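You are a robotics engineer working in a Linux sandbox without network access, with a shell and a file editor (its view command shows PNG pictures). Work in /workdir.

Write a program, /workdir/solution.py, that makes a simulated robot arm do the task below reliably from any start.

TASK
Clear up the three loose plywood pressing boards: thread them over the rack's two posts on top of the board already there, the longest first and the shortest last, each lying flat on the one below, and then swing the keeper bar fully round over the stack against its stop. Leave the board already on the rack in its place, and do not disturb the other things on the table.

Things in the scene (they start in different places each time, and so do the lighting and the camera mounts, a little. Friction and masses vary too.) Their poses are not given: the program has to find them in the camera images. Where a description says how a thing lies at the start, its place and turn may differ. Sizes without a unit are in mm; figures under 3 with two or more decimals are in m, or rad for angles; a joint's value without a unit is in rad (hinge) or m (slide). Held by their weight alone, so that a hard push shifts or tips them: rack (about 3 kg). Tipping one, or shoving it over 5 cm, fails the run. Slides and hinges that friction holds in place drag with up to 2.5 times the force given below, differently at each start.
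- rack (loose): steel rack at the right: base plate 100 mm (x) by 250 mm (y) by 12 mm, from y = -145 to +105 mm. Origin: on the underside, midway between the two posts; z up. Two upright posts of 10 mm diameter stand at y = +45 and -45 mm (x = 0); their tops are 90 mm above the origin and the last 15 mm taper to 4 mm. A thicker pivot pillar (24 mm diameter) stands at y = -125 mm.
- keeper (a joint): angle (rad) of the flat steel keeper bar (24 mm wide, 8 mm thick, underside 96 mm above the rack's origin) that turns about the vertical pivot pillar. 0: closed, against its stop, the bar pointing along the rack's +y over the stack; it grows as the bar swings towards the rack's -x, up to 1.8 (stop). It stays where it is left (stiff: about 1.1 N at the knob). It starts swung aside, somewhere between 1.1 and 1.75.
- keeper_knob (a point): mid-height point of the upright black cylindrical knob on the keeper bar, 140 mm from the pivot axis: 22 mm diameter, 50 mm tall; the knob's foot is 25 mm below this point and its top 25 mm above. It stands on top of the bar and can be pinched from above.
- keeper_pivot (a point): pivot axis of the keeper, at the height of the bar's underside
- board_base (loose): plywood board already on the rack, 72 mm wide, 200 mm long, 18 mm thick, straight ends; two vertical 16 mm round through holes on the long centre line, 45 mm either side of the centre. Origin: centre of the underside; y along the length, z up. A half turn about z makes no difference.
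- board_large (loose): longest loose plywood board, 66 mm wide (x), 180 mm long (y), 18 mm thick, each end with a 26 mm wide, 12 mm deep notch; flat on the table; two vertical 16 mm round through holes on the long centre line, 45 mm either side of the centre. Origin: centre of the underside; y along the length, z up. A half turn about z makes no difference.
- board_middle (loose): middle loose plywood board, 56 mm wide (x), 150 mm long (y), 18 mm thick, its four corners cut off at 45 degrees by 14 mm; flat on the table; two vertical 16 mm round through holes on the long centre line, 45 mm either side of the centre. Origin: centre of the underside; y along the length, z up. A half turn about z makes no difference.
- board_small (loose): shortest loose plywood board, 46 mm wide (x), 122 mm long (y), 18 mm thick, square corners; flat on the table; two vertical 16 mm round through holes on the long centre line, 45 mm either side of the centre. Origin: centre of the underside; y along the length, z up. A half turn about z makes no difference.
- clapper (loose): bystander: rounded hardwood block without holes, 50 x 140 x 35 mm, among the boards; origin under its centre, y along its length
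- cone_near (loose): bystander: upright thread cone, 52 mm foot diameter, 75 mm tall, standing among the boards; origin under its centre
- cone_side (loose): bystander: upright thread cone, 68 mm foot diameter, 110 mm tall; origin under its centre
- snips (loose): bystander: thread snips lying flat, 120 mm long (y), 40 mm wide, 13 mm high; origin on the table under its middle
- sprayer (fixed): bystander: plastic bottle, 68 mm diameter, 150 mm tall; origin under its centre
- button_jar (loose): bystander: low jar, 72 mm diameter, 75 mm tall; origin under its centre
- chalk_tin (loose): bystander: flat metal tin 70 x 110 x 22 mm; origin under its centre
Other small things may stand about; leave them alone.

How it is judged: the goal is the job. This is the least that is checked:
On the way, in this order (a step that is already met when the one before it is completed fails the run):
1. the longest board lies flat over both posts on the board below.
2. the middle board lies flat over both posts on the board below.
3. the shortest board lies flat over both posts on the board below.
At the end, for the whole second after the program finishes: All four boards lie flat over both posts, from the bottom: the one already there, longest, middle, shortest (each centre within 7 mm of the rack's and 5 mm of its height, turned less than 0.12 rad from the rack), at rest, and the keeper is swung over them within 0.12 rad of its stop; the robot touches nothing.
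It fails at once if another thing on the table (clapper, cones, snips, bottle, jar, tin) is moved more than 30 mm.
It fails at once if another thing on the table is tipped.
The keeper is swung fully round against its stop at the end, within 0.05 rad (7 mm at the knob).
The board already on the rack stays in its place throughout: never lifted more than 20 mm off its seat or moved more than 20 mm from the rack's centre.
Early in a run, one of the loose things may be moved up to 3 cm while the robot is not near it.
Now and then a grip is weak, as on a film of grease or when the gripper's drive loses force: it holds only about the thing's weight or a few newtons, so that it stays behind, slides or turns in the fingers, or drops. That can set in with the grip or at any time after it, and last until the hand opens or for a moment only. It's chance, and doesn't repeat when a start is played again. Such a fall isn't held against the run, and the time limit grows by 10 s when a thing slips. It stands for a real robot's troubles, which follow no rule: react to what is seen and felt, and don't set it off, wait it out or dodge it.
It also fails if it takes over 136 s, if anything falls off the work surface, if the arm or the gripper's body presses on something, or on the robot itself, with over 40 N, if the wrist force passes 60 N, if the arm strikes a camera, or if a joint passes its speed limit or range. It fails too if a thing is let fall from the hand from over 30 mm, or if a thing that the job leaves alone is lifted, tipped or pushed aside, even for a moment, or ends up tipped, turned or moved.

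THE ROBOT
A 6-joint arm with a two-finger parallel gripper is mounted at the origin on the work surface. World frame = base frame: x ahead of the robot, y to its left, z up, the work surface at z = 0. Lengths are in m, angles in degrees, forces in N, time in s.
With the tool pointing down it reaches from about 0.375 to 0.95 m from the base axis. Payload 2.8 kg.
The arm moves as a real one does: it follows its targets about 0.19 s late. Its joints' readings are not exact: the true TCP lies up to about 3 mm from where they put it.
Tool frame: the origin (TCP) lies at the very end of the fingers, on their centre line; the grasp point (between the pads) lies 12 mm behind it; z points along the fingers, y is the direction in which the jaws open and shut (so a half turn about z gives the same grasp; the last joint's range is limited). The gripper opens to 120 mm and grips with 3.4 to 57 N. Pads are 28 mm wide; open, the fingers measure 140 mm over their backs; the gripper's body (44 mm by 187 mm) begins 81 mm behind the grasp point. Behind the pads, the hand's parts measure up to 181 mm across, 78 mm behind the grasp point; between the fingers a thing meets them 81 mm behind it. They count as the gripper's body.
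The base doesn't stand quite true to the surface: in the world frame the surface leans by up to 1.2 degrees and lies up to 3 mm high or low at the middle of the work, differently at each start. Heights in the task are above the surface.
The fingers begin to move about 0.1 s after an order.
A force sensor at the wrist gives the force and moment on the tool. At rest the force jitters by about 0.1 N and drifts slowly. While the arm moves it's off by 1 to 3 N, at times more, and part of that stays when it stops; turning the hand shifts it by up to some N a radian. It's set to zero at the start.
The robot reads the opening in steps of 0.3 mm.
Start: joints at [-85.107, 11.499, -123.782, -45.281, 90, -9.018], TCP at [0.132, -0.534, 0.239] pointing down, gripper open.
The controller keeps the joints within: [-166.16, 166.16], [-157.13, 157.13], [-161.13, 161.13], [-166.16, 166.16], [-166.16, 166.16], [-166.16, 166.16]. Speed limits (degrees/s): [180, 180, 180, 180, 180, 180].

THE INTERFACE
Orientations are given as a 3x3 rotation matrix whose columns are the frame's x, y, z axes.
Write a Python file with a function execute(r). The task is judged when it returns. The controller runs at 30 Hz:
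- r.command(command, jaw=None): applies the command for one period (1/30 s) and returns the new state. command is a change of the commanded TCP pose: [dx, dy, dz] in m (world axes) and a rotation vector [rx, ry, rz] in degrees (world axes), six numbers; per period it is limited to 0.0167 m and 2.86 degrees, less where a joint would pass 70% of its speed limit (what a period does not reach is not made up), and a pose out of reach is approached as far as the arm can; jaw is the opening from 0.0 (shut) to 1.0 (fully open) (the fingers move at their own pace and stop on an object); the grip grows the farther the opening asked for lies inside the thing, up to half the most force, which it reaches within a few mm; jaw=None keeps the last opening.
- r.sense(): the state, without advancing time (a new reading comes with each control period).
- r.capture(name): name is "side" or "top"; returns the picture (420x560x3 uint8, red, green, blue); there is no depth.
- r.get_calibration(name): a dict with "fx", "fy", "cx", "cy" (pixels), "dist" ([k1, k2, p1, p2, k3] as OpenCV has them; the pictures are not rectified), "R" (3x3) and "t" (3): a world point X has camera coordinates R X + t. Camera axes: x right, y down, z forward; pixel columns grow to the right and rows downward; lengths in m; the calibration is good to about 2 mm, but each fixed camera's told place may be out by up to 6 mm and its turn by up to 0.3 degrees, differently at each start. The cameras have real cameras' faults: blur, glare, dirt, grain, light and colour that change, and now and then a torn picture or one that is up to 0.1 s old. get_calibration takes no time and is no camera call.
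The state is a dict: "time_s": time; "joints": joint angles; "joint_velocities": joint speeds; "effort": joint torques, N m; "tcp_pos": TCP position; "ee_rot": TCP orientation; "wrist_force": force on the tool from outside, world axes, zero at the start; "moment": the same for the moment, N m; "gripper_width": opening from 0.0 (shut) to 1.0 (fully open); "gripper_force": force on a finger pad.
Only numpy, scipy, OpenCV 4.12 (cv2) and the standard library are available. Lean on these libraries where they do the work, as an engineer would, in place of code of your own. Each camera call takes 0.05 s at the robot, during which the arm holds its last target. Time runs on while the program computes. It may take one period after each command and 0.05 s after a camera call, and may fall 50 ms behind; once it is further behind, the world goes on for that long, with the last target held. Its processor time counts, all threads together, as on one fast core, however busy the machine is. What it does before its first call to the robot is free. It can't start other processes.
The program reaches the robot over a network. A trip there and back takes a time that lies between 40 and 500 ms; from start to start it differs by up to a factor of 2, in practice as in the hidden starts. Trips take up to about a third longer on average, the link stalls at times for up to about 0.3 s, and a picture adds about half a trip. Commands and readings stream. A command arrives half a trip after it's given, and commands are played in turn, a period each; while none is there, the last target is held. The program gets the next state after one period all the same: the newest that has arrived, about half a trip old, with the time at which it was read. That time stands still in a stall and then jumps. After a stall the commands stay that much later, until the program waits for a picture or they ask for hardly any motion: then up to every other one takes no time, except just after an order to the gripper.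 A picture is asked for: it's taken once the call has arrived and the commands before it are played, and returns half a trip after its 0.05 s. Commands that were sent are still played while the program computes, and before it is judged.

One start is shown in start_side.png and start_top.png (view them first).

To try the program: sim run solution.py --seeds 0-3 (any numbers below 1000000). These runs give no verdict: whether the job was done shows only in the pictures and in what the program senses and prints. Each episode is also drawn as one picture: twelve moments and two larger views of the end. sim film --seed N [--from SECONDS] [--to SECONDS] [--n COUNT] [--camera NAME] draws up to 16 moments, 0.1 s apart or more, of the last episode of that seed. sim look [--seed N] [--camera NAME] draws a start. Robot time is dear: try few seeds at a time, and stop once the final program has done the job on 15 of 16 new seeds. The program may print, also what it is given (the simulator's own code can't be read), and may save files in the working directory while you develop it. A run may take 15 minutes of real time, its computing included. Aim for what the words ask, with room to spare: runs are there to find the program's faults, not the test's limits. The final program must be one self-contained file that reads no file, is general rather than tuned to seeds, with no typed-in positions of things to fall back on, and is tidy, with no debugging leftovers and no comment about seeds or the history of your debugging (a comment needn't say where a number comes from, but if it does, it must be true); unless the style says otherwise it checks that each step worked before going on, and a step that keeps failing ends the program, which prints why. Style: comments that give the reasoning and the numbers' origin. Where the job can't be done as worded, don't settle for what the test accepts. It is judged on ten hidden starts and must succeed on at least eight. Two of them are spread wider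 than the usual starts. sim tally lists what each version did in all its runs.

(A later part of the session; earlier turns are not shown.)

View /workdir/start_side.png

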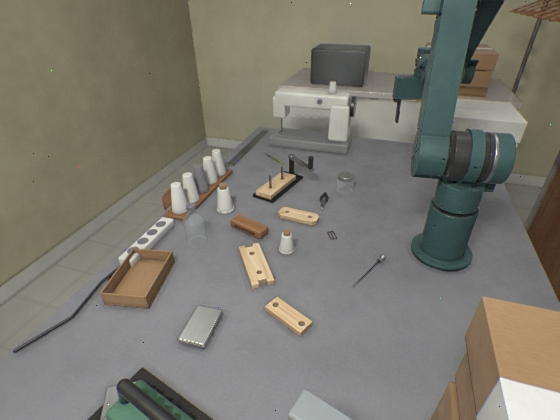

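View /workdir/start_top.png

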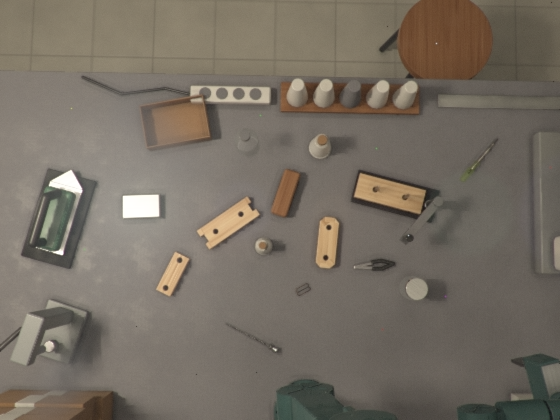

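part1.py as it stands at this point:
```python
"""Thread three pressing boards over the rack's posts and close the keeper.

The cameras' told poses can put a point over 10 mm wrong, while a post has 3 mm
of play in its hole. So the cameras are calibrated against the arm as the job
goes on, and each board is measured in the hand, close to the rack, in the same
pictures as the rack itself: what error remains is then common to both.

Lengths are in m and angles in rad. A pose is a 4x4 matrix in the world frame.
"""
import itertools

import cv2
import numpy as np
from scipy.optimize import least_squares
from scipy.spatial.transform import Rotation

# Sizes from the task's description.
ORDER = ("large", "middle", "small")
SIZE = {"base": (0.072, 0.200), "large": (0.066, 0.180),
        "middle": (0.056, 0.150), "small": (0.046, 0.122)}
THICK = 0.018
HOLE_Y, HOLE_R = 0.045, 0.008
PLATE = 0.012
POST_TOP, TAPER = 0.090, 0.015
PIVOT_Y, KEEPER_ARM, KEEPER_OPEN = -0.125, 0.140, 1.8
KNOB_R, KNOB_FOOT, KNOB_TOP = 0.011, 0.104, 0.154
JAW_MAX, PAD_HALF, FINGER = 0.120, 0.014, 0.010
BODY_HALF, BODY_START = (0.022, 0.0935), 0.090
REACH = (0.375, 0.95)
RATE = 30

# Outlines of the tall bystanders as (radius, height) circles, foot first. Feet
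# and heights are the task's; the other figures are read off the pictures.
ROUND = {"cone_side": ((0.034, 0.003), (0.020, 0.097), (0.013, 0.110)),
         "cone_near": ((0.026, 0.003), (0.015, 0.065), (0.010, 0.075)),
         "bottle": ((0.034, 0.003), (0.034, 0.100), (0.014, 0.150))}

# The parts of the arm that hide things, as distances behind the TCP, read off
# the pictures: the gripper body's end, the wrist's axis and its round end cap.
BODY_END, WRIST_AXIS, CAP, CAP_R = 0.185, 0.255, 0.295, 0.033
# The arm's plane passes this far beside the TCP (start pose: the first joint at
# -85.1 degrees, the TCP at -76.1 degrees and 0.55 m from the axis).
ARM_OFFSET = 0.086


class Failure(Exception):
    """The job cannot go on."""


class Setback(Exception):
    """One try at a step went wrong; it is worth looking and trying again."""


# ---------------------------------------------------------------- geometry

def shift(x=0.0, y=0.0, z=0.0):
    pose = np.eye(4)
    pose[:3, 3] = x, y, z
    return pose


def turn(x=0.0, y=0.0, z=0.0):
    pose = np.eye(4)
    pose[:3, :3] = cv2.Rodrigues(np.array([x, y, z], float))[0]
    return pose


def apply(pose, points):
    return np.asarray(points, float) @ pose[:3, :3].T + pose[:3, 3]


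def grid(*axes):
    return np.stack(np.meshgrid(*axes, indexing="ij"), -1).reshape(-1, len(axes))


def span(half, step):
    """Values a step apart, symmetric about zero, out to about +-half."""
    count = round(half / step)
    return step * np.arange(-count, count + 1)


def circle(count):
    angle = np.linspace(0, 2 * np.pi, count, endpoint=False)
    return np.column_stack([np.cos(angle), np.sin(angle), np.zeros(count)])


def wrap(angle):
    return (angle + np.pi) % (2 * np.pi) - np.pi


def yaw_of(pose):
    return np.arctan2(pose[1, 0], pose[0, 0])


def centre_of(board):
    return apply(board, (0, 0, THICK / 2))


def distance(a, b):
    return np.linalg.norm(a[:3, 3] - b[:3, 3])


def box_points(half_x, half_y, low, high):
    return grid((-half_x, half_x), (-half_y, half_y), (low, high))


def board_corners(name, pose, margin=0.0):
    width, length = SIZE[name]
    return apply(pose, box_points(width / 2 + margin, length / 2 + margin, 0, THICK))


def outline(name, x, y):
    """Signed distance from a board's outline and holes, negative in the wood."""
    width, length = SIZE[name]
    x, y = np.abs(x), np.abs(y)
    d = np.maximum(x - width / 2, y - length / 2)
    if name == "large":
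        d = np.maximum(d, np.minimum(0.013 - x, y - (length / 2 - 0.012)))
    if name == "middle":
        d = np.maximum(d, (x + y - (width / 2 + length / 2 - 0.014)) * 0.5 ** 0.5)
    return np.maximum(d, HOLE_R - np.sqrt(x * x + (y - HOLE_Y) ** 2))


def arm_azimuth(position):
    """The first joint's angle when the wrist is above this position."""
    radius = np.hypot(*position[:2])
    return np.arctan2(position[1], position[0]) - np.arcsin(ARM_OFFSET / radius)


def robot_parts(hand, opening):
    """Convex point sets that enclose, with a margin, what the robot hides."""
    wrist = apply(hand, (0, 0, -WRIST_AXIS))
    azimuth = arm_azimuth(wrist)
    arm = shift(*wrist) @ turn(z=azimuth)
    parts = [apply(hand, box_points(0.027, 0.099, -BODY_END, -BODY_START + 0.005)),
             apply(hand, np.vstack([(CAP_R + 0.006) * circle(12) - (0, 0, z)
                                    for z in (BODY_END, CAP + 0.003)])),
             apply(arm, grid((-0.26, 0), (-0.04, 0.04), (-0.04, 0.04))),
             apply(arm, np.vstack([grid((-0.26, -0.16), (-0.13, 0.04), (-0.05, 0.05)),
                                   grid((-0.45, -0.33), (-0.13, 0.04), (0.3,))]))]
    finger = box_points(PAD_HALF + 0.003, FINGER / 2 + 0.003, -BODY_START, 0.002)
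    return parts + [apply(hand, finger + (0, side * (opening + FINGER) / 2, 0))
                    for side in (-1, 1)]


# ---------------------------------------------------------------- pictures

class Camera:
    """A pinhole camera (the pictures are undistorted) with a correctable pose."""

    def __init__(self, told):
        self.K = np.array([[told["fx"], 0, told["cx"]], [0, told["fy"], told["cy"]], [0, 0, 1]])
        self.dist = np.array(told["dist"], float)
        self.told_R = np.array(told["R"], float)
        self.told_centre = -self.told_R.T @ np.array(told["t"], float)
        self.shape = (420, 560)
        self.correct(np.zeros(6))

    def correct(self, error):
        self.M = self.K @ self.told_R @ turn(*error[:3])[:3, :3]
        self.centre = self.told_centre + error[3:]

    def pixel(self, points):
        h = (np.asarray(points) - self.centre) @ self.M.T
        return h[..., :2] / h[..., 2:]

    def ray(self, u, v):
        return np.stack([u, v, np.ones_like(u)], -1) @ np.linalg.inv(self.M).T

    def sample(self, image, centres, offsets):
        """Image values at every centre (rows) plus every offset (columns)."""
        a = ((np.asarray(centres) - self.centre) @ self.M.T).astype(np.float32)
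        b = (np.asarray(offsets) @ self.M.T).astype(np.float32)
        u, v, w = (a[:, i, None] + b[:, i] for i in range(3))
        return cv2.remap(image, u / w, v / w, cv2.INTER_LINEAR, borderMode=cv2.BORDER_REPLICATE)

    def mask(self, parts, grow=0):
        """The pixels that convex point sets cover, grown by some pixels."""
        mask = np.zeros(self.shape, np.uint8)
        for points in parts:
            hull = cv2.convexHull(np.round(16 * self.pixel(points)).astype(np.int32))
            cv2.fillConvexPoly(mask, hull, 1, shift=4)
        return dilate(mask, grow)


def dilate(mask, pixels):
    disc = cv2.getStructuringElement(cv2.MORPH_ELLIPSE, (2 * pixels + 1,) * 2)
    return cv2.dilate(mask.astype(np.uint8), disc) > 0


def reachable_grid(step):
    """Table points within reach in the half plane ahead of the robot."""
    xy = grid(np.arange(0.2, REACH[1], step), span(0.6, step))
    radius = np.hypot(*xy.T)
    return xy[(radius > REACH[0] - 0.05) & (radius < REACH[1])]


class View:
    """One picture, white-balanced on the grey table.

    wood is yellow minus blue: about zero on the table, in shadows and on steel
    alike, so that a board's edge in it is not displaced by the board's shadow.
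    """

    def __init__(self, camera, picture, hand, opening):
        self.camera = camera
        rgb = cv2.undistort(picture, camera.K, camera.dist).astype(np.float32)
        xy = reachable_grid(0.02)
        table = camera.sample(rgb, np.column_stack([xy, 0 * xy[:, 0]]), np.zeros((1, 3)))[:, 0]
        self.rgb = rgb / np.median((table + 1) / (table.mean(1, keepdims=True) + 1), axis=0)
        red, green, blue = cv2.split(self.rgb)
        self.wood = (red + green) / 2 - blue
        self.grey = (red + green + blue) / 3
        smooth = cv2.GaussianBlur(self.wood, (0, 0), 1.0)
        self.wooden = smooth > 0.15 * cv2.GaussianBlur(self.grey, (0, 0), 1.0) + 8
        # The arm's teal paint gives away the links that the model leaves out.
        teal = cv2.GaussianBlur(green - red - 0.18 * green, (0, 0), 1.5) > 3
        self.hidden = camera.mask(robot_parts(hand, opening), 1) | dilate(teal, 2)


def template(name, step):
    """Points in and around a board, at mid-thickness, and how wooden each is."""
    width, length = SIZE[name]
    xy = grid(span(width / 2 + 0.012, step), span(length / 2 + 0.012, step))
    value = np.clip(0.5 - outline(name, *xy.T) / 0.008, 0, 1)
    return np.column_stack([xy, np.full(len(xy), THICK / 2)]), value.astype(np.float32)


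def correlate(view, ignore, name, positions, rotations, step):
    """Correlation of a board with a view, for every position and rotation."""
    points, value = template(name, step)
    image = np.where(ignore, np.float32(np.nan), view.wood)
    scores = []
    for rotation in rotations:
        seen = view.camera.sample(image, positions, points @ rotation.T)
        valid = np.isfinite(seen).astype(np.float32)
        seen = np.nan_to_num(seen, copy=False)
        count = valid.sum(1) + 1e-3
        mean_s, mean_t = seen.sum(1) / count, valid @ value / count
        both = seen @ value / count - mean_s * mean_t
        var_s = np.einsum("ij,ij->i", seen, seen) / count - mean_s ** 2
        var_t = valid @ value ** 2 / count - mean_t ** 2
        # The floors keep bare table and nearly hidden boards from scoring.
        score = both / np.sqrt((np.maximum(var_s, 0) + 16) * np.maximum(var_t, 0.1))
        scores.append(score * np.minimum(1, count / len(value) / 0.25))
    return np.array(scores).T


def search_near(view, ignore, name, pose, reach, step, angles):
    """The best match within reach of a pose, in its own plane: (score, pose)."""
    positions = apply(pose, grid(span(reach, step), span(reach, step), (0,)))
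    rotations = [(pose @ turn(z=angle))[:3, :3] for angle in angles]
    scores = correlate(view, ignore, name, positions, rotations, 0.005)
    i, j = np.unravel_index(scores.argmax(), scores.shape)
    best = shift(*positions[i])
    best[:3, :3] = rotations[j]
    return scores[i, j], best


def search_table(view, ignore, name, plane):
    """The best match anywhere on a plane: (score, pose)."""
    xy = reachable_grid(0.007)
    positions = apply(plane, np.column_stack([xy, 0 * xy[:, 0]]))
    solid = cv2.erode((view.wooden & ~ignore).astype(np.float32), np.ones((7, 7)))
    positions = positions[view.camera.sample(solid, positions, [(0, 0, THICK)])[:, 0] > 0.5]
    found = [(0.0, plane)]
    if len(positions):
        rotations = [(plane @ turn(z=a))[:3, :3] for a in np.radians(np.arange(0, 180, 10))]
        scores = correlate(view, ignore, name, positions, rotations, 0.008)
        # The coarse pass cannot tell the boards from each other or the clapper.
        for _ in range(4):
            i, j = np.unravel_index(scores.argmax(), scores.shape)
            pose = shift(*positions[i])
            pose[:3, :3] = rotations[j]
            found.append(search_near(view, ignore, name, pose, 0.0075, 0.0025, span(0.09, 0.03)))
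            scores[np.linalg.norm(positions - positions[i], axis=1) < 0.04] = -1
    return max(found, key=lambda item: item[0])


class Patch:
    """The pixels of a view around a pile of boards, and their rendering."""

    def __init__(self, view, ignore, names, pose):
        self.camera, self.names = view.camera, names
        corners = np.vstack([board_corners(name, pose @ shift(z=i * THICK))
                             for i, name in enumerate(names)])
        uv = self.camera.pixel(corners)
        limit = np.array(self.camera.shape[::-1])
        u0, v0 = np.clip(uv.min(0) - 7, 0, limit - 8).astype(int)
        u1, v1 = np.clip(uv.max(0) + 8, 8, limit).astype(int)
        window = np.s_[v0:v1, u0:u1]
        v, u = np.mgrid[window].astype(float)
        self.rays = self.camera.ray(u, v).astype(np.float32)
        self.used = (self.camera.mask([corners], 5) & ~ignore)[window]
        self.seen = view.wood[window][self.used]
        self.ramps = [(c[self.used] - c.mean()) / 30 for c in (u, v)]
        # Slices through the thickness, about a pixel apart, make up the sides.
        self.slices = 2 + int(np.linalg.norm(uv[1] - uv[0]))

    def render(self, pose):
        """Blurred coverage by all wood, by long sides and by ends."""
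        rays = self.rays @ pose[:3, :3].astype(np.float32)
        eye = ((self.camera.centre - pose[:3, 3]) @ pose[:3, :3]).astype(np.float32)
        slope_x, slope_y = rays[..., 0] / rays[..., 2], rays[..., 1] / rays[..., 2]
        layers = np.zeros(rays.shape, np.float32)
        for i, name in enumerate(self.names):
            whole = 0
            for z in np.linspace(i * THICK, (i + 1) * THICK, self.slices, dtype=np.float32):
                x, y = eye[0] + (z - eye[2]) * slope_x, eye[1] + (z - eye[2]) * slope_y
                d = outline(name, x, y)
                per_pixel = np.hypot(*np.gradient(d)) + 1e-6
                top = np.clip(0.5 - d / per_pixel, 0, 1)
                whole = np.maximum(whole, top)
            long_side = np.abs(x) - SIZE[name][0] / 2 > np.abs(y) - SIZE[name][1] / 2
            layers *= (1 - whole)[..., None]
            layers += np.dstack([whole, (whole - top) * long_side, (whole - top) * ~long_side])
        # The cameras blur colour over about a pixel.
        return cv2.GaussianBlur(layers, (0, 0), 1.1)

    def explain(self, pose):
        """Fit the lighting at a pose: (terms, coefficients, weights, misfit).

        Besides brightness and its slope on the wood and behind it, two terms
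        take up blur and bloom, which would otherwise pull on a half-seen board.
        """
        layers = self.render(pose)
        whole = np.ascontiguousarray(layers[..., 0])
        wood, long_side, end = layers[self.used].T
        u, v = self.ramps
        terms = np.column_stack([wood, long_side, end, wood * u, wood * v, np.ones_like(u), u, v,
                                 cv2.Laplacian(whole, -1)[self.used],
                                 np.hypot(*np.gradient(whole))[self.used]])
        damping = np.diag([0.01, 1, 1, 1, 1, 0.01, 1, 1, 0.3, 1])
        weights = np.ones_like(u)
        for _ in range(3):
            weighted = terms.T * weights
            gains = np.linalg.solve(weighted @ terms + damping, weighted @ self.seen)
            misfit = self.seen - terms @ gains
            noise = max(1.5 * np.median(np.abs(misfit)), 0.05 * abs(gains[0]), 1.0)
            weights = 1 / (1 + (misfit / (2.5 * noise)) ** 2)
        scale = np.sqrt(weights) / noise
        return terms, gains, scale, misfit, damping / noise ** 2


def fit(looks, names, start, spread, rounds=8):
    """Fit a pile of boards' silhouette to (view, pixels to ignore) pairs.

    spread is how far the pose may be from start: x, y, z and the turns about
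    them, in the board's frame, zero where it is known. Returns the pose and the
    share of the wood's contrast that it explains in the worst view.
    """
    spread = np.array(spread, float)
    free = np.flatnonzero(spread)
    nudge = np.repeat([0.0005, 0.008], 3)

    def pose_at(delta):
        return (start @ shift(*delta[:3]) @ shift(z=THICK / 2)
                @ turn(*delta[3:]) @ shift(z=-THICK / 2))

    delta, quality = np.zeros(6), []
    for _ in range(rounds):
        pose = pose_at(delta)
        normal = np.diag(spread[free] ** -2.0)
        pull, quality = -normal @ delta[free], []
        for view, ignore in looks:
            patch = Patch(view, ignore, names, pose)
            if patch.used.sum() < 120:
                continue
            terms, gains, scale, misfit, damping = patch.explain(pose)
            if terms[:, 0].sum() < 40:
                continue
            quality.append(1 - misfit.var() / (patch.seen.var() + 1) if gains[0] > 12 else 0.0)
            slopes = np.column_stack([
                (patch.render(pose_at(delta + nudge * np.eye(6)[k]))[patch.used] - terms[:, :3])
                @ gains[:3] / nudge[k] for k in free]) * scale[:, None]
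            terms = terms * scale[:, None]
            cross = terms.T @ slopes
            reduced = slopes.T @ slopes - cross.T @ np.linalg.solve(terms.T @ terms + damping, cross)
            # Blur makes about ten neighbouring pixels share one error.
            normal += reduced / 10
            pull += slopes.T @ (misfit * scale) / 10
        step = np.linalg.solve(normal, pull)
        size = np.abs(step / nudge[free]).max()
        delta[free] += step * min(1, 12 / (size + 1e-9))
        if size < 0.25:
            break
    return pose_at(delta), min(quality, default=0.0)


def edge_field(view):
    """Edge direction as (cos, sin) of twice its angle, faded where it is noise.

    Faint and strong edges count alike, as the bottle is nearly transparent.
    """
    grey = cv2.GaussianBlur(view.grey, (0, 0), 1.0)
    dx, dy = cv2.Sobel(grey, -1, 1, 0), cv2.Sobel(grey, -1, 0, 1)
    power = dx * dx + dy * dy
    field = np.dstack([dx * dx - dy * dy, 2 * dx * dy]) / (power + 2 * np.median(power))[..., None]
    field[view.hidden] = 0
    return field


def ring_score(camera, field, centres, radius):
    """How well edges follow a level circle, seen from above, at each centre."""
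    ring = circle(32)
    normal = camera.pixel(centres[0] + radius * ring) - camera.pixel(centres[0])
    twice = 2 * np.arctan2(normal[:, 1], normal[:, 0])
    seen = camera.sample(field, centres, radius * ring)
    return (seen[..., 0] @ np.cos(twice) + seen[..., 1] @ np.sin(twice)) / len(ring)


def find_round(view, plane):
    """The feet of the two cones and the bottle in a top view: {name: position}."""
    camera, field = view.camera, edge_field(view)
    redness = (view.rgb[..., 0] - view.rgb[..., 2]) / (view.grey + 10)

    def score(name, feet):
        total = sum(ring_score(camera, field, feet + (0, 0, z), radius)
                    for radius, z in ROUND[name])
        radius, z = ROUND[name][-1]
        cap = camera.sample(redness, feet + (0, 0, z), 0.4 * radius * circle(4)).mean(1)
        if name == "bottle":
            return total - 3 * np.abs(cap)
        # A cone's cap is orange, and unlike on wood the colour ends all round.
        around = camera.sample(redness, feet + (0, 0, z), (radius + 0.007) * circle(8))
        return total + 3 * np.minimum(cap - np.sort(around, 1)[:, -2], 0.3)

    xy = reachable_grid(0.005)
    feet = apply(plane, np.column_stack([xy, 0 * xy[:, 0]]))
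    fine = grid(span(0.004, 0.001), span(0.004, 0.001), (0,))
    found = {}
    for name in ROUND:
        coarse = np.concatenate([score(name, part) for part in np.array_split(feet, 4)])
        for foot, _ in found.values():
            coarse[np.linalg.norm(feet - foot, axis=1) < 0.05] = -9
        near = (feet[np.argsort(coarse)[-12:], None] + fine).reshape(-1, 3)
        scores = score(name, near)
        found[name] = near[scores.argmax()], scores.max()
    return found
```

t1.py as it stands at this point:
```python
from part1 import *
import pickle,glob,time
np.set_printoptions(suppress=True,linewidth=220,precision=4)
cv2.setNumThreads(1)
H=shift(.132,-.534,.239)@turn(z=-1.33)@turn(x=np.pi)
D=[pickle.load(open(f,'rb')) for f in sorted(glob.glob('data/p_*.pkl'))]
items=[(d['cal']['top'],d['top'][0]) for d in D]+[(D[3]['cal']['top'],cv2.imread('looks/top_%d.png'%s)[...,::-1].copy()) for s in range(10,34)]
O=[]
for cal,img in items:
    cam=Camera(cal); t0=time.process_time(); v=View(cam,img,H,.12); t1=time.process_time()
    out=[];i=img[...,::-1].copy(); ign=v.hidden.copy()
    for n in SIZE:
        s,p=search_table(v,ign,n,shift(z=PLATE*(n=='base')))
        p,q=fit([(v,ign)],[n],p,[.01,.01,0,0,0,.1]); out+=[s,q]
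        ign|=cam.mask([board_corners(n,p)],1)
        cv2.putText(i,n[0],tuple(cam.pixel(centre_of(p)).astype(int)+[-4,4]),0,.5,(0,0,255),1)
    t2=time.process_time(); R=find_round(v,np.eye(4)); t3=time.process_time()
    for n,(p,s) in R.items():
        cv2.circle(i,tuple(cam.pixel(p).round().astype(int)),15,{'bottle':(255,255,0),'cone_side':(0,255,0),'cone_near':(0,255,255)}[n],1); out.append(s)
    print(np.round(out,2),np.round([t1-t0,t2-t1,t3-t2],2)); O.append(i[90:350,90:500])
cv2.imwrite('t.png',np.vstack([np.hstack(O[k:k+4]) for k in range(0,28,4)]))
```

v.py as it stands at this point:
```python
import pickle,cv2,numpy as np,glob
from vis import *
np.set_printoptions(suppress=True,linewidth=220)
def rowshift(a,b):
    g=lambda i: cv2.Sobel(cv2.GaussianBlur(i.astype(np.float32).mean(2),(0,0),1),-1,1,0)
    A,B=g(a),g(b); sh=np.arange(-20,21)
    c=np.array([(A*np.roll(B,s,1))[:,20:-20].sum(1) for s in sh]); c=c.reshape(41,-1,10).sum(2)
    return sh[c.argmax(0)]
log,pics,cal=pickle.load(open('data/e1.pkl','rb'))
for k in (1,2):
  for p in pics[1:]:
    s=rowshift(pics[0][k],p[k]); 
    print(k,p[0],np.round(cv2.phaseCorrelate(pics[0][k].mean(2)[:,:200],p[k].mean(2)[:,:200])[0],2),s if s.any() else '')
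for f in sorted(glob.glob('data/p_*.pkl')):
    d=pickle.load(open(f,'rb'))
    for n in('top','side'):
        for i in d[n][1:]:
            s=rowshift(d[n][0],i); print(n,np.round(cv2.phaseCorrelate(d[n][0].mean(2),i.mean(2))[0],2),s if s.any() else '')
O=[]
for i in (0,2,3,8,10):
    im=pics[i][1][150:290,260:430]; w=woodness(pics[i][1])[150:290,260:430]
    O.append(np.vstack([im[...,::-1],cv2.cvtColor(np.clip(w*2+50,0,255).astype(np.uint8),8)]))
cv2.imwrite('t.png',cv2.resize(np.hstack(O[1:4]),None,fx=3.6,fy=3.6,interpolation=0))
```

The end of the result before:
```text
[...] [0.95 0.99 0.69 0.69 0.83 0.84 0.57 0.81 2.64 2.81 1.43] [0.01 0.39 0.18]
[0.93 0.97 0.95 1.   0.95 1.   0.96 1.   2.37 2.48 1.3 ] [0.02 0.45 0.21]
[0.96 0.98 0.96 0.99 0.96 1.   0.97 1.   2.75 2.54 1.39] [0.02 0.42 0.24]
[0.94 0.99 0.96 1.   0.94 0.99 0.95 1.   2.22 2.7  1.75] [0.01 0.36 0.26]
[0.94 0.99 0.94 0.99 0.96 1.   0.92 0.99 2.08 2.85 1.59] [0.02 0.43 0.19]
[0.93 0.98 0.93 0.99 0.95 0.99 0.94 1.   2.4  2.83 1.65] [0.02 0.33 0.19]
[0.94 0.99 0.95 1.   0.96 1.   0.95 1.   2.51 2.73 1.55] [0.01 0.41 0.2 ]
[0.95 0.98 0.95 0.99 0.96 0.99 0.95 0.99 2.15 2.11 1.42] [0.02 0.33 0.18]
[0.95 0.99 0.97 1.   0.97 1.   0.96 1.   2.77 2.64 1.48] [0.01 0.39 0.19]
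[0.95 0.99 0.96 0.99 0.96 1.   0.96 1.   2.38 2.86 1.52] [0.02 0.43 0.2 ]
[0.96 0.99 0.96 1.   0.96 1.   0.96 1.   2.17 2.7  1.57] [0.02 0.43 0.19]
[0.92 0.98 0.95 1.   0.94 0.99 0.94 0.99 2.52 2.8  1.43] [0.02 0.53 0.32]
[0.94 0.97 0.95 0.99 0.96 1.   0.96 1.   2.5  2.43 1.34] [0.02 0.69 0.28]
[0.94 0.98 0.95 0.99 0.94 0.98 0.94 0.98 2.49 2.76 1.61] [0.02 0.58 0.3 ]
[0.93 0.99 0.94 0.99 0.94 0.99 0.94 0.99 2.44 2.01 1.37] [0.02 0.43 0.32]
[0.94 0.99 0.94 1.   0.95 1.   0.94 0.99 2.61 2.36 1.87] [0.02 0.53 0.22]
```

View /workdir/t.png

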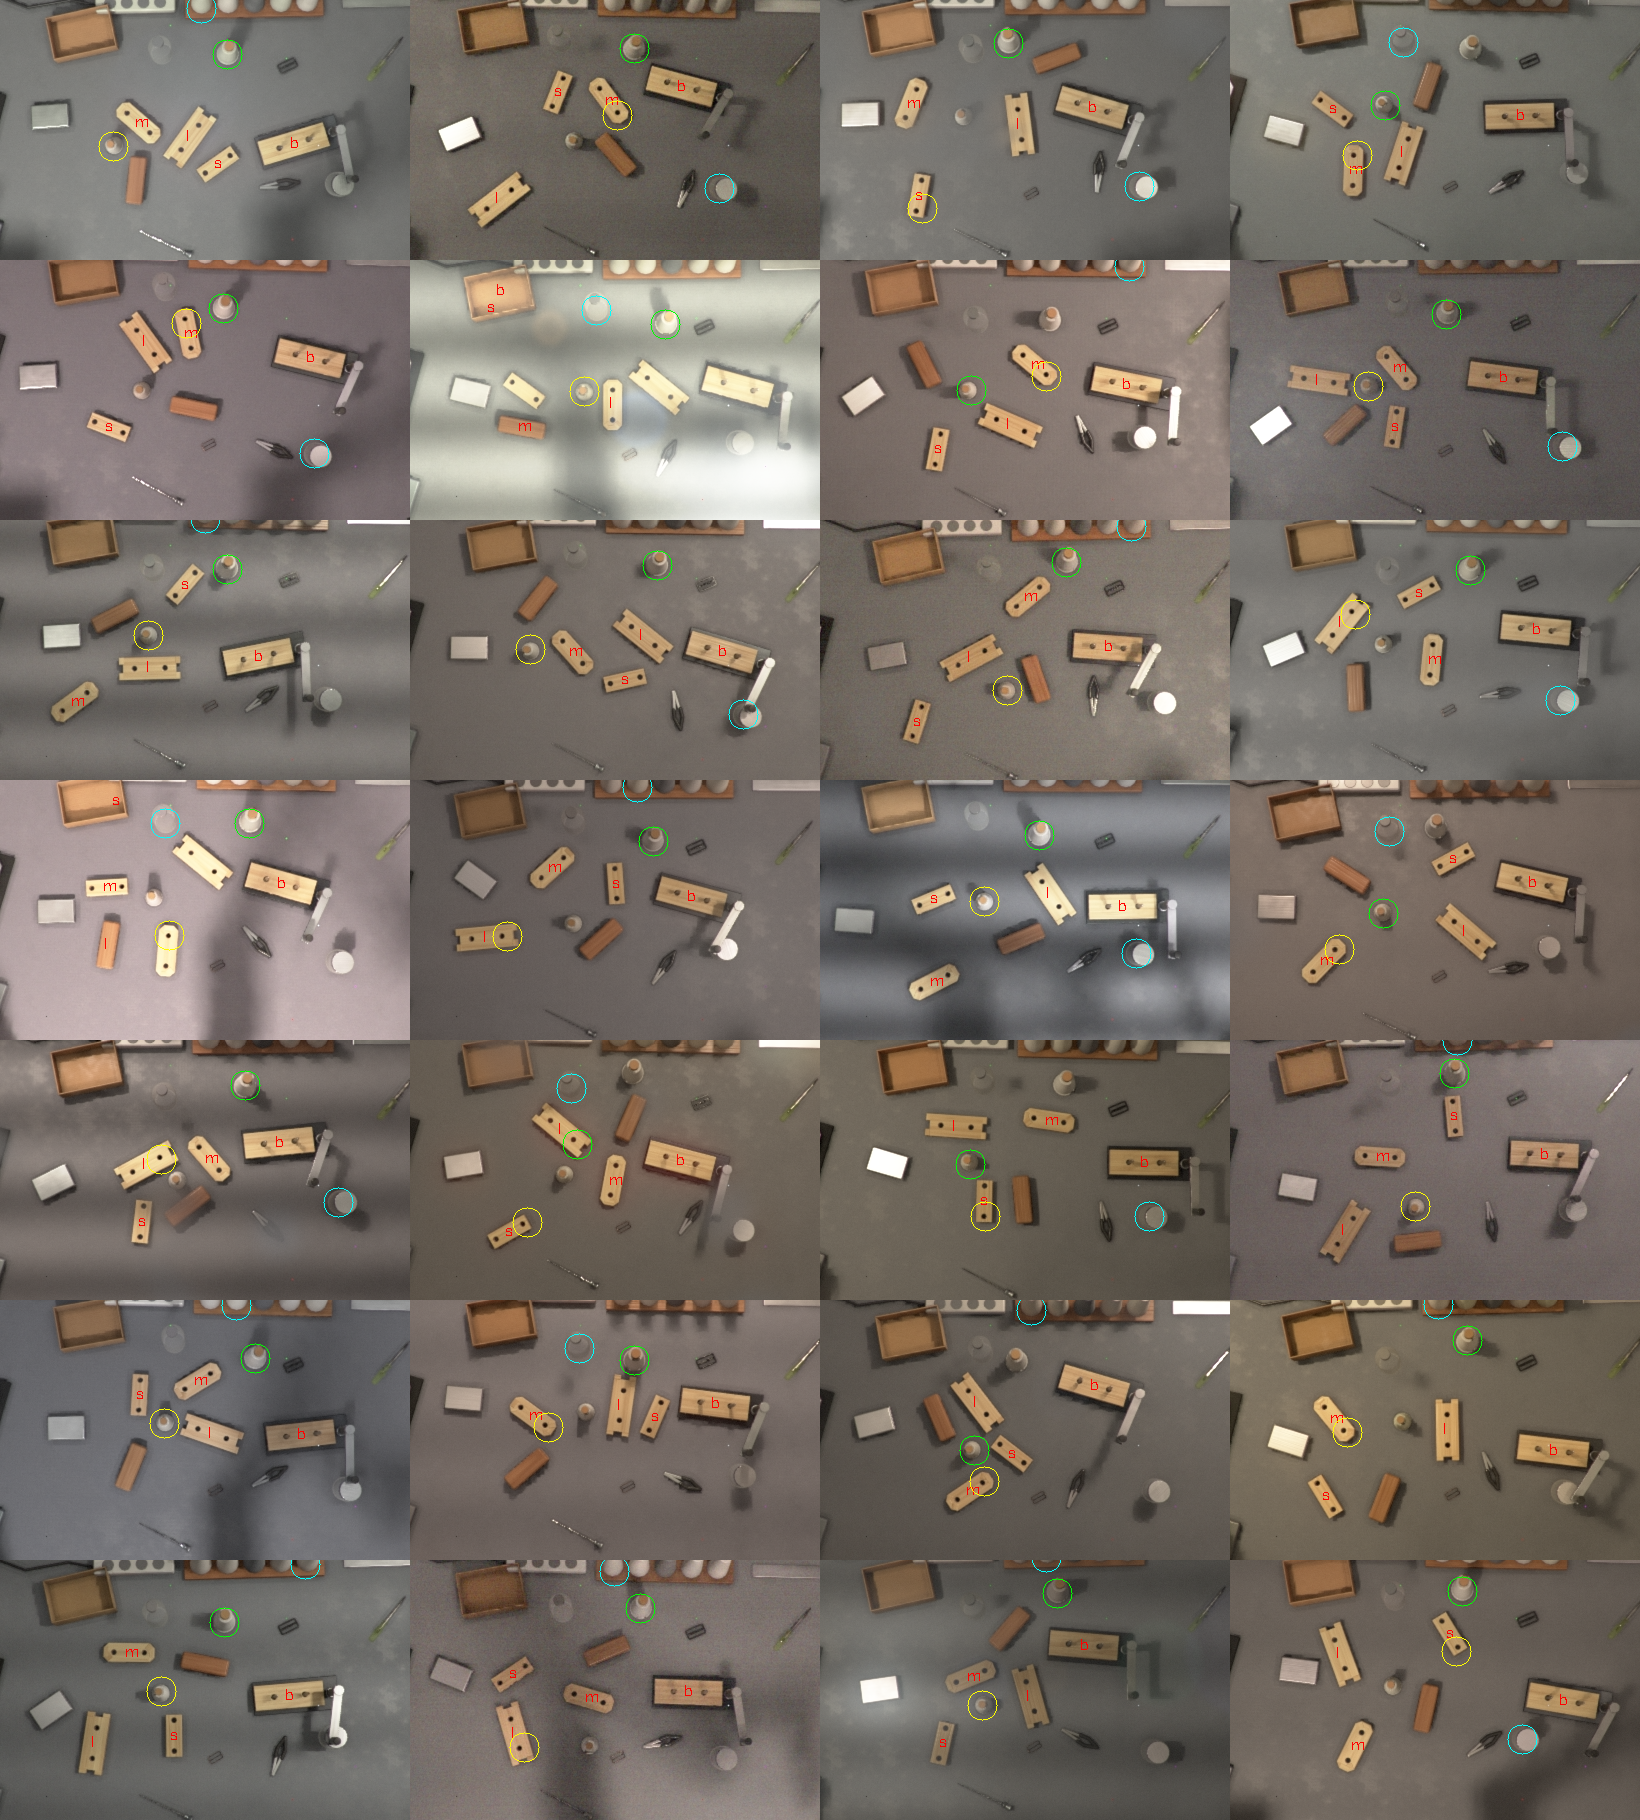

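```bash
cd /workdir; python3 - <<'E'
s=open('part1.py').read()
s=s.replace("""        smooth = cv2.GaussianBlur(self.wood, (0, 0), 1.0)
        self.wooden = smooth > 0.15 * cv2.GaussianBlur(self.grey, (0, 0), 1.0) + 8
""","""        # Wood reads 60 to 90, down to about 25 where it is overexposed.
        self.wooden = cv2.GaussianBlur(self.wood, (0, 0), 1.0) > 20
""")
s=s.replace("""    solid = cv2.erode((view.wooden & ~ignore).astype(np.float32), np.ones((7, 7)))
""","""    solid = cv2.blur((view.wooden | view.hidden).astype(np.float32), (11, 11))
    solid[~view.wooden | ignore] = 0
""").replace("[(0, 0, THICK)])[:, 0] > 0.5]","[(0, 0, THICK)])[:, 0] > 0.75]")
s=s[:s.index("def find_round")]+'''def peaks(score, positions, count, apart):
    """The best few positions that lie apart, each refined to a millimetre."""
    coarse = np.concatenate([score(part) for part in np.array_split(positions, 4)])
    fine = grid(span(0.004, 0.001), span(0.004, 0.001), (0,))
    found = []
    for _ in range(count):
        near = positions[coarse.argmax()] + fine
        scores = score(near)
        found.append((scores.max(), near[scores.argmax()]))
        coarse[np.linalg.norm(positions - found[-1][1], axis=1) < apart] = -np.inf
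    return found


def table_points(plane, step):
    xy = reachable_grid(step)
    return apply(plane, np.column_stack([xy, 0 * xy[:, 0]]))


def find_cones(top, plane):
    """The cones that a top view shows: [(name, foot)]."""
    camera, field = top.camera, edge_field(top)
    orange = (top.rgb[..., 0] - top.rgb[..., 2]) / (top.grey + 10)

    def cap_score(centres):
        # Unlike wood's, the colour of a cone's cap ends close by on all sides.
        cap = camera.sample(orange, centres, 0.004 * circle(4)).mean(1)
        return cap - np.sort(camera.sample(orange, centres, 0.018 * circle(12)), 1)[:, -2]

    cones = []
    for score, cap in peaks(cap_score, table_points(plane @ shift(z=0.09), 0.005), 3, 0.04):
        options = []
        for name in ("cone_side", "cone_near"):
            height = ROUND[name][-1][1]
            ray = cap - camera.centre
            feet = cap + ray * (height - 0.09) / ray[2] - (0, 0, height) + grid(
                span(0.004, 0.001), span(0.004, 0.001), (0,))
            edges = sum(ring_score(camera, field, feet + (0, 0, z), radius)
                        for radius, z in ROUND[name])
            options.append((edges.max(), name, feet[edges.argmax()]))
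        cones.append((score,options[0][0],options[1][0])+max(options, key=lambda item: item[0])[1:])
    return cones


def find_bottle(top, plane):
    camera, field = top.camera, edge_field(top)
    inside = np.vstack([0.012 * circle(6), 0.028 * circle(12), 0.045 * circle(16)]) + (0, 0, 0.06)

    def score(feet):
        edges = sum(ring_score(camera, field, feet + (0, 0, z), radius)
                    for radius, z in ROUND["bottle"])
        # It is clear and stands free: all over it the picture is much like the table.
        grey = camera.sample(top.grey, feet, inside)
        contrast = grey.std(1) / (grey.mean(1) + 1)
        colour = np.abs(camera.sample(top.wood, feet, inside)).mean(1)
        return edges - 4 * np.maximum(contrast - 0.12, 0) - np.maximum(colour - 6, 0) / 10

    return peaks(score, table_points(plane, 0.005), 3, 0.05)
'''
open('part1.py','w').write(s)
s=open('t1.py').read()
a=s.index("    t2=time"); b=s.index("    print(np.round(out")
s=s[:a]+'''    t2=time.process_time(); C=find_cones(v,np.eye(4)); B=find_bottle(v,np.eye(4)); t3=time.process_time()
    for sc,e1,e2,n,p in C[:2]: cv2.circle(i,tuple(cam.pixel(p).round().astype(int)),15,{'cone_side':(0,255,0),'cone_near':(0,255,255)}[n],1)
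    for k,(sc,p) in enumerate(B[:2]): cv2.circle(i,tuple(cam.pixel(p).round().astype(int)),15,[(255,255,0),(255,0,0)][k],1)
    out=[min(out[::2]),min(out[1::2])]+[x for c in C[:2] for x in c[:3]]+[C[2][0]]+[b[0] for b in B]
'''+s[b:]
open('t1.py','w').write(s)
E
OMP_NUM_THREADS=1 python3 t1.py
```

View /workdir/t.png

```text
[0.97 0.99 0.38 1.31 1.39 0.35 1.96 1.5  0.2  1.08 1.05 0.83] [0.03 0.66 0.18]
[0.94 0.98 0.53 1.3  1.9  0.44 1.33 1.91 0.35 1.05 0.94 1.01] [0.03 0.63 0.17]
[0.95 0.98 0.4  1.88 1.48 0.25 1.22 1.21 0.21 1.14 1.01 0.88] [0.02 0.63 0.18]
[0.95 0.99 0.51 0.95 1.58 0.35 1.13 0.84 0.41 1.81 1.11 1.09] [0.02 0.56 0.18]
[0.95 0.99 0.4  1.77 1.66 0.32 1.45 1.41 0.33 1.4  0.97 0.95] [0.02 0.68 0.17]
[0.91 0.92 0.25 1.83 1.49 0.24 1.14 1.37 0.13 1.73 0.95 0.87] [0.02 0.7  0.18]
[0.94 0.97 0.53 1.11 1.68 0.45 1.48 1.87 0.45 1.33 1.21 1.06] [0.01 0.65 0.17]
[0.95 0.98 0.38 1.42 0.96 0.31 1.48 1.28 0.17 1.03 1.03 0.8 ] [0.01 0.53 0.2 ]
[0.95 0.99 0.35 1.49 1.32 0.3  1.38 1.54 0.11 1.21 1.   0.92] [0.02 0.62 0.21]
[0.95 0.99 0.4  1.47 1.43 0.41 1.6  1.44 0.2  1.24 1.13 0.89] [0.02 0.72 0.16]
[0.93 0.96 0.39 1.44 1.63 0.39 1.56 0.93 0.37 1.   1.   0.94] [0.02 0.58 0.13]
[0.94 0.99 0.36 1.21 1.01 0.35 1.51 1.36 0.26 1.15 1.05 0.91] [0.01 0.45 0.13]
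[0.86 0.91 0.53 1.44 1.9  0.48 1.13 1.81 0.36 1.47 1.06 0.95] [0.01 0.54 0.14]
[0.93 0.97 0.38 1.43 1.56 0.39 1.48 1.01 0.29 1.34 1.29 1.29] [0.02 0.53 0.14]
[0.96 0.98 0.35 1.24 1.63 0.35 1.85 1.47 0.15 1.24 0.71 0.67] [0.01 0.49 0.13]
[0.94 0.99 0.29 1.48 1.03 0.26 1.49 1.62 0.31 1.76 1.13 1.12] [0.01 0.45 0.12]
[0.92 0.99 0.49 1.05 1.95 0.35 1.16 0.67 0.32 0.82 0.79 0.75] [0.01 0.61 0.16]
[0.93 0.98 0.45 1.52 2.   0.41 1.36 1.74 0.41 1.67 1.05 1.01] [0.02 0.5  0.13]
[0.94 0.99 0.4  1.63 1.31 0.43 1.47 1.1  0.31 1.42 1.23 1.21] [0.02 0.46 0.14]
[0.95 0.98 0.35 1.24 0.86 0.32 1.   1.11 0.18 1.06 1.03 0.97] [0.02 0.39 0.16]
[0.95 0.99 0.4  1.87 1.72 0.38 1.43 1.76 0.19 1.43 1.04 0.8 ] [0.02 0.47 0.15]
[0.95 0.99 0.41 1.13 1.21 0.41 1.55 1.96 0.34 1.6  1.08 1.09] [0.02 0.49 0.14]
[0.96 0.99 0.37 1.26 0.75 0.35 1.48 1.47 0.25 1.45 0.95 0.94] [0.02 0.56 0.19]
[0.92 0.98 0.72 1.09 1.73 0.56 1.06 1.8  0.5  1.53 1.3  1.16] [0.01 0.55 0.13]
[0.94 0.97 0.4  1.32 1.53 0.4  1.6  1.16 0.28 1.14 1.05 0.93] [0.02 0.53 0.13]
[0.94 0.98 0.37 1.57 1.6  0.4  1.58 1.25 0.33 1.71 1.03 0.97] [0.01 0.43 0.13]
[0.93 0.99 0.35 1.54 1.11 0.27 1.29 1.3  0.19 0.93 0.91 0.83] [0.02 0.36 0.12]
[0.94 0.99 0.35 1.5  1.33 0.33 1.7  1.31 0.19 1.28 1.24 1.17] [0.01 0.45 0.12]
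```

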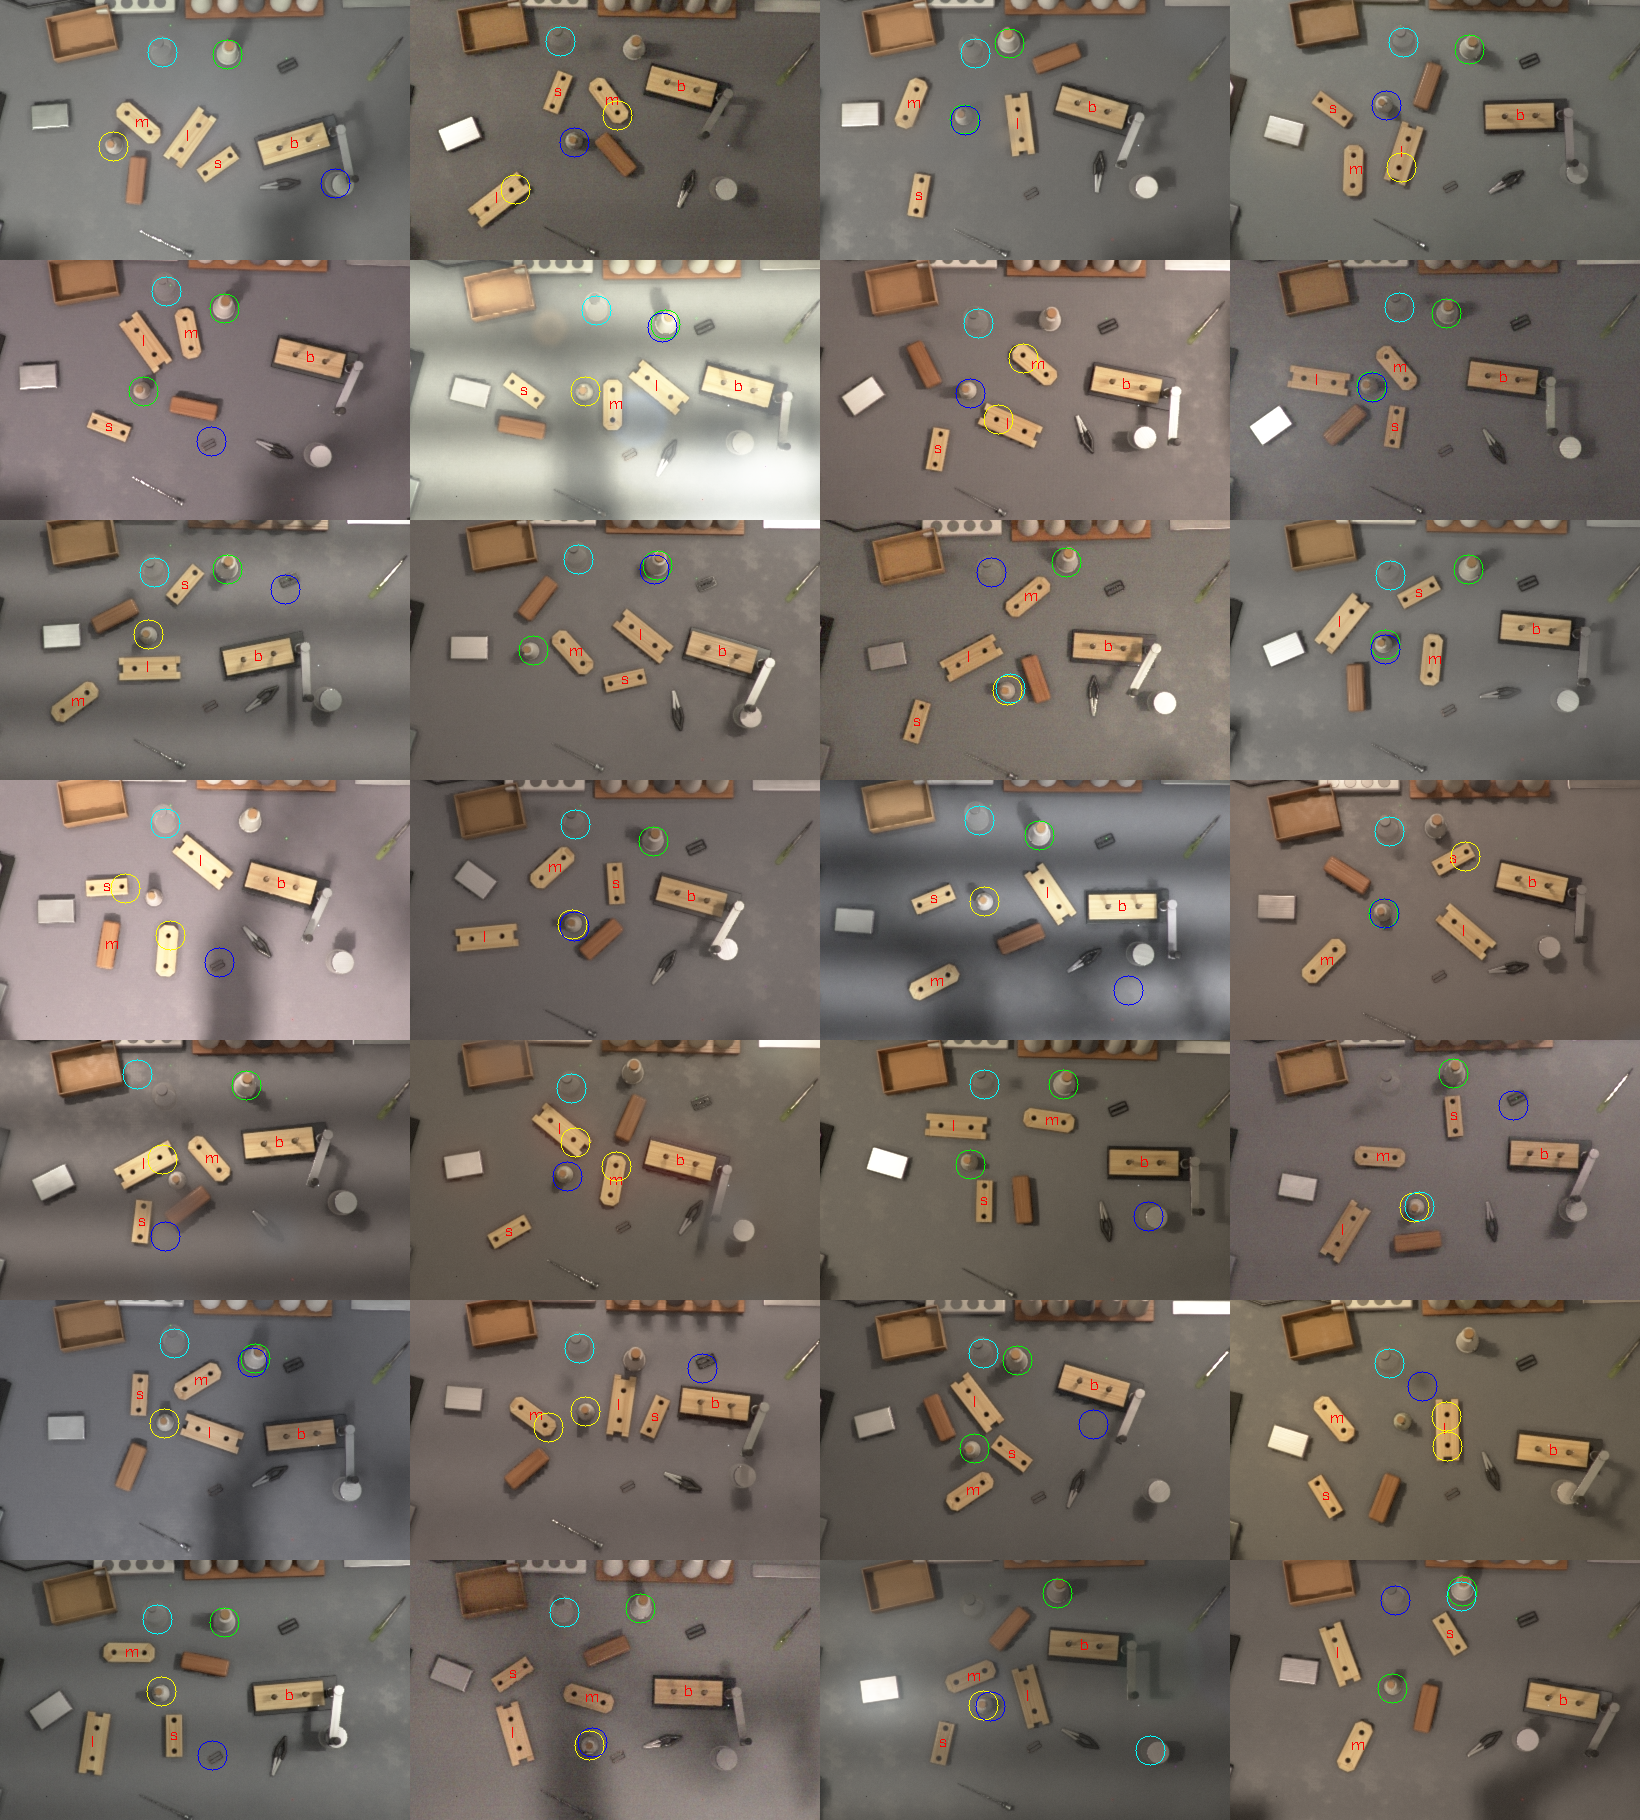

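```bash
cd /workdir; cat > v.py <<'E'
from part1 import *
import pickle,glob
np.set_printoptions(suppress=True,linewidth=220,precision=2)
H=shift(.132,-.534,.239)@turn(z=-1.33)@turn(x=np.pi)
D=[pickle.load(open(f,'rb')) for f in sorted(glob.glob('data/p_*.pkl'))]
items=[(d['cal']['top'],d['top'][0]) for d in D]+[(D[3]['cal']['top'],cv2.imread('looks/top_%d.png'%s)[...,::-1].copy()) for s in range(10,34)]
O=[];F=[]
for cal,img in items:
    cam=Camera(cal); v=View(cam,img,H,.12); B=find_bottle(v,np.eye(4))
    p=[b[1] for b in B if b[1][0]>.7 and .1<b[1][1]<.25]
    if not p: O.append(np.zeros((240,240),np.uint8)); continue
    u=cam.pixel(p[0]+(0,0,.15)); c=cv2.getRectSubPix(v.grey,(48,48),(u[0]+2,u[1]+6)); c=c/np.median(c)
    O.append(cv2.resize(np.clip((c-1)*400+128,0,255).astype(np.uint8),None,fx=5,fy=5)); F.append((cam,edge_field(v),p[0],c))
cv2.imwrite('t.png',np.vstack([np.hstack(O[k:k+7]) for k in range(0,28,7)]))
for r in (.010,.012,.014,.016,.024,.028,.03,.032,.034,.036):
    print(r,np.mean([ring_score(c,f,p+grid((0,),(0,),np.arange(0,.17,.01)),r) for c,f,p,_ in F],0))
im=items[4+8][1]; print(im[205,250:266],im[262,262], im[250,200])
E
python3 v.py
```

View /workdir/t.png

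```text
0.01 [ 0.12  0.11  0.06 -0.01 -0.08 -0.1  -0.07 -0.01  0.06  0.09  0.09  0.07  0.1   0.21  0.31  0.33  0.31]
0.012 [ 0.15  0.13  0.07 -0.02 -0.06 -0.07 -0.06 -0.03  0.02  0.11  0.17  0.17  0.15  0.21  0.36  0.44  0.42]
0.014 [ 0.16  0.15  0.08  0.02 -0.02 -0.03 -0.04 -0.04  0.    0.09  0.18  0.24  0.23  0.25  0.36  0.47  0.46]
0.016 [ 0.14  0.14  0.11  0.07  0.04  0.01 -0.01 -0.02 -0.02  0.03  0.12  0.23  0.3   0.33  0.34  0.39  0.39]
0.024 [ 0.06  0.08  0.13  0.16  0.16  0.14  0.1   0.04 -0.01 -0.02  0.01  0.05  0.08  0.13  0.17  0.17  0.13]
0.028 [0.19 0.14 0.09 0.11 0.16 0.21 0.24 0.26 0.27 0.27 0.25 0.24 0.19 0.12 0.05 0.04 0.05]
0.03 [0.27 0.23 0.17 0.13 0.15 0.22 0.29 0.37 0.43 0.44 0.4  0.33 0.23 0.13 0.04 0.   0.01]
0.032 [ 0.32  0.32  0.27  0.21  0.17  0.22  0.32  0.44  0.52  0.56  0.52  0.4   0.25  0.13  0.05  0.   -0.02]
0.034 [ 0.33  0.34  0.34  0.31  0.26  0.25  0.33  0.45  0.55  0.59  0.54  0.41  0.27  0.15  0.07  0.02 -0.02]
0.036 [0.27 0.32 0.35 0.36 0.36 0.35 0.36 0.42 0.49 0.51 0.46 0.37 0.28 0.19 0.1  0.04 0.  ]
[[158 138 129]
 [164 145 138]
 [159 142 138]
 [164 146 146]
 [172 155 156]
 [177 160 160]
 [173 155 156]
 [179 162 162]
 [185 168 168]
 [185 167 167]
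 [186 168 168]
 [192 174 173]
 [187 169 169]
 [187 170 170]
 [189 171 171]
 [187 170 170]] [255 244 196] [239 177 126]
```

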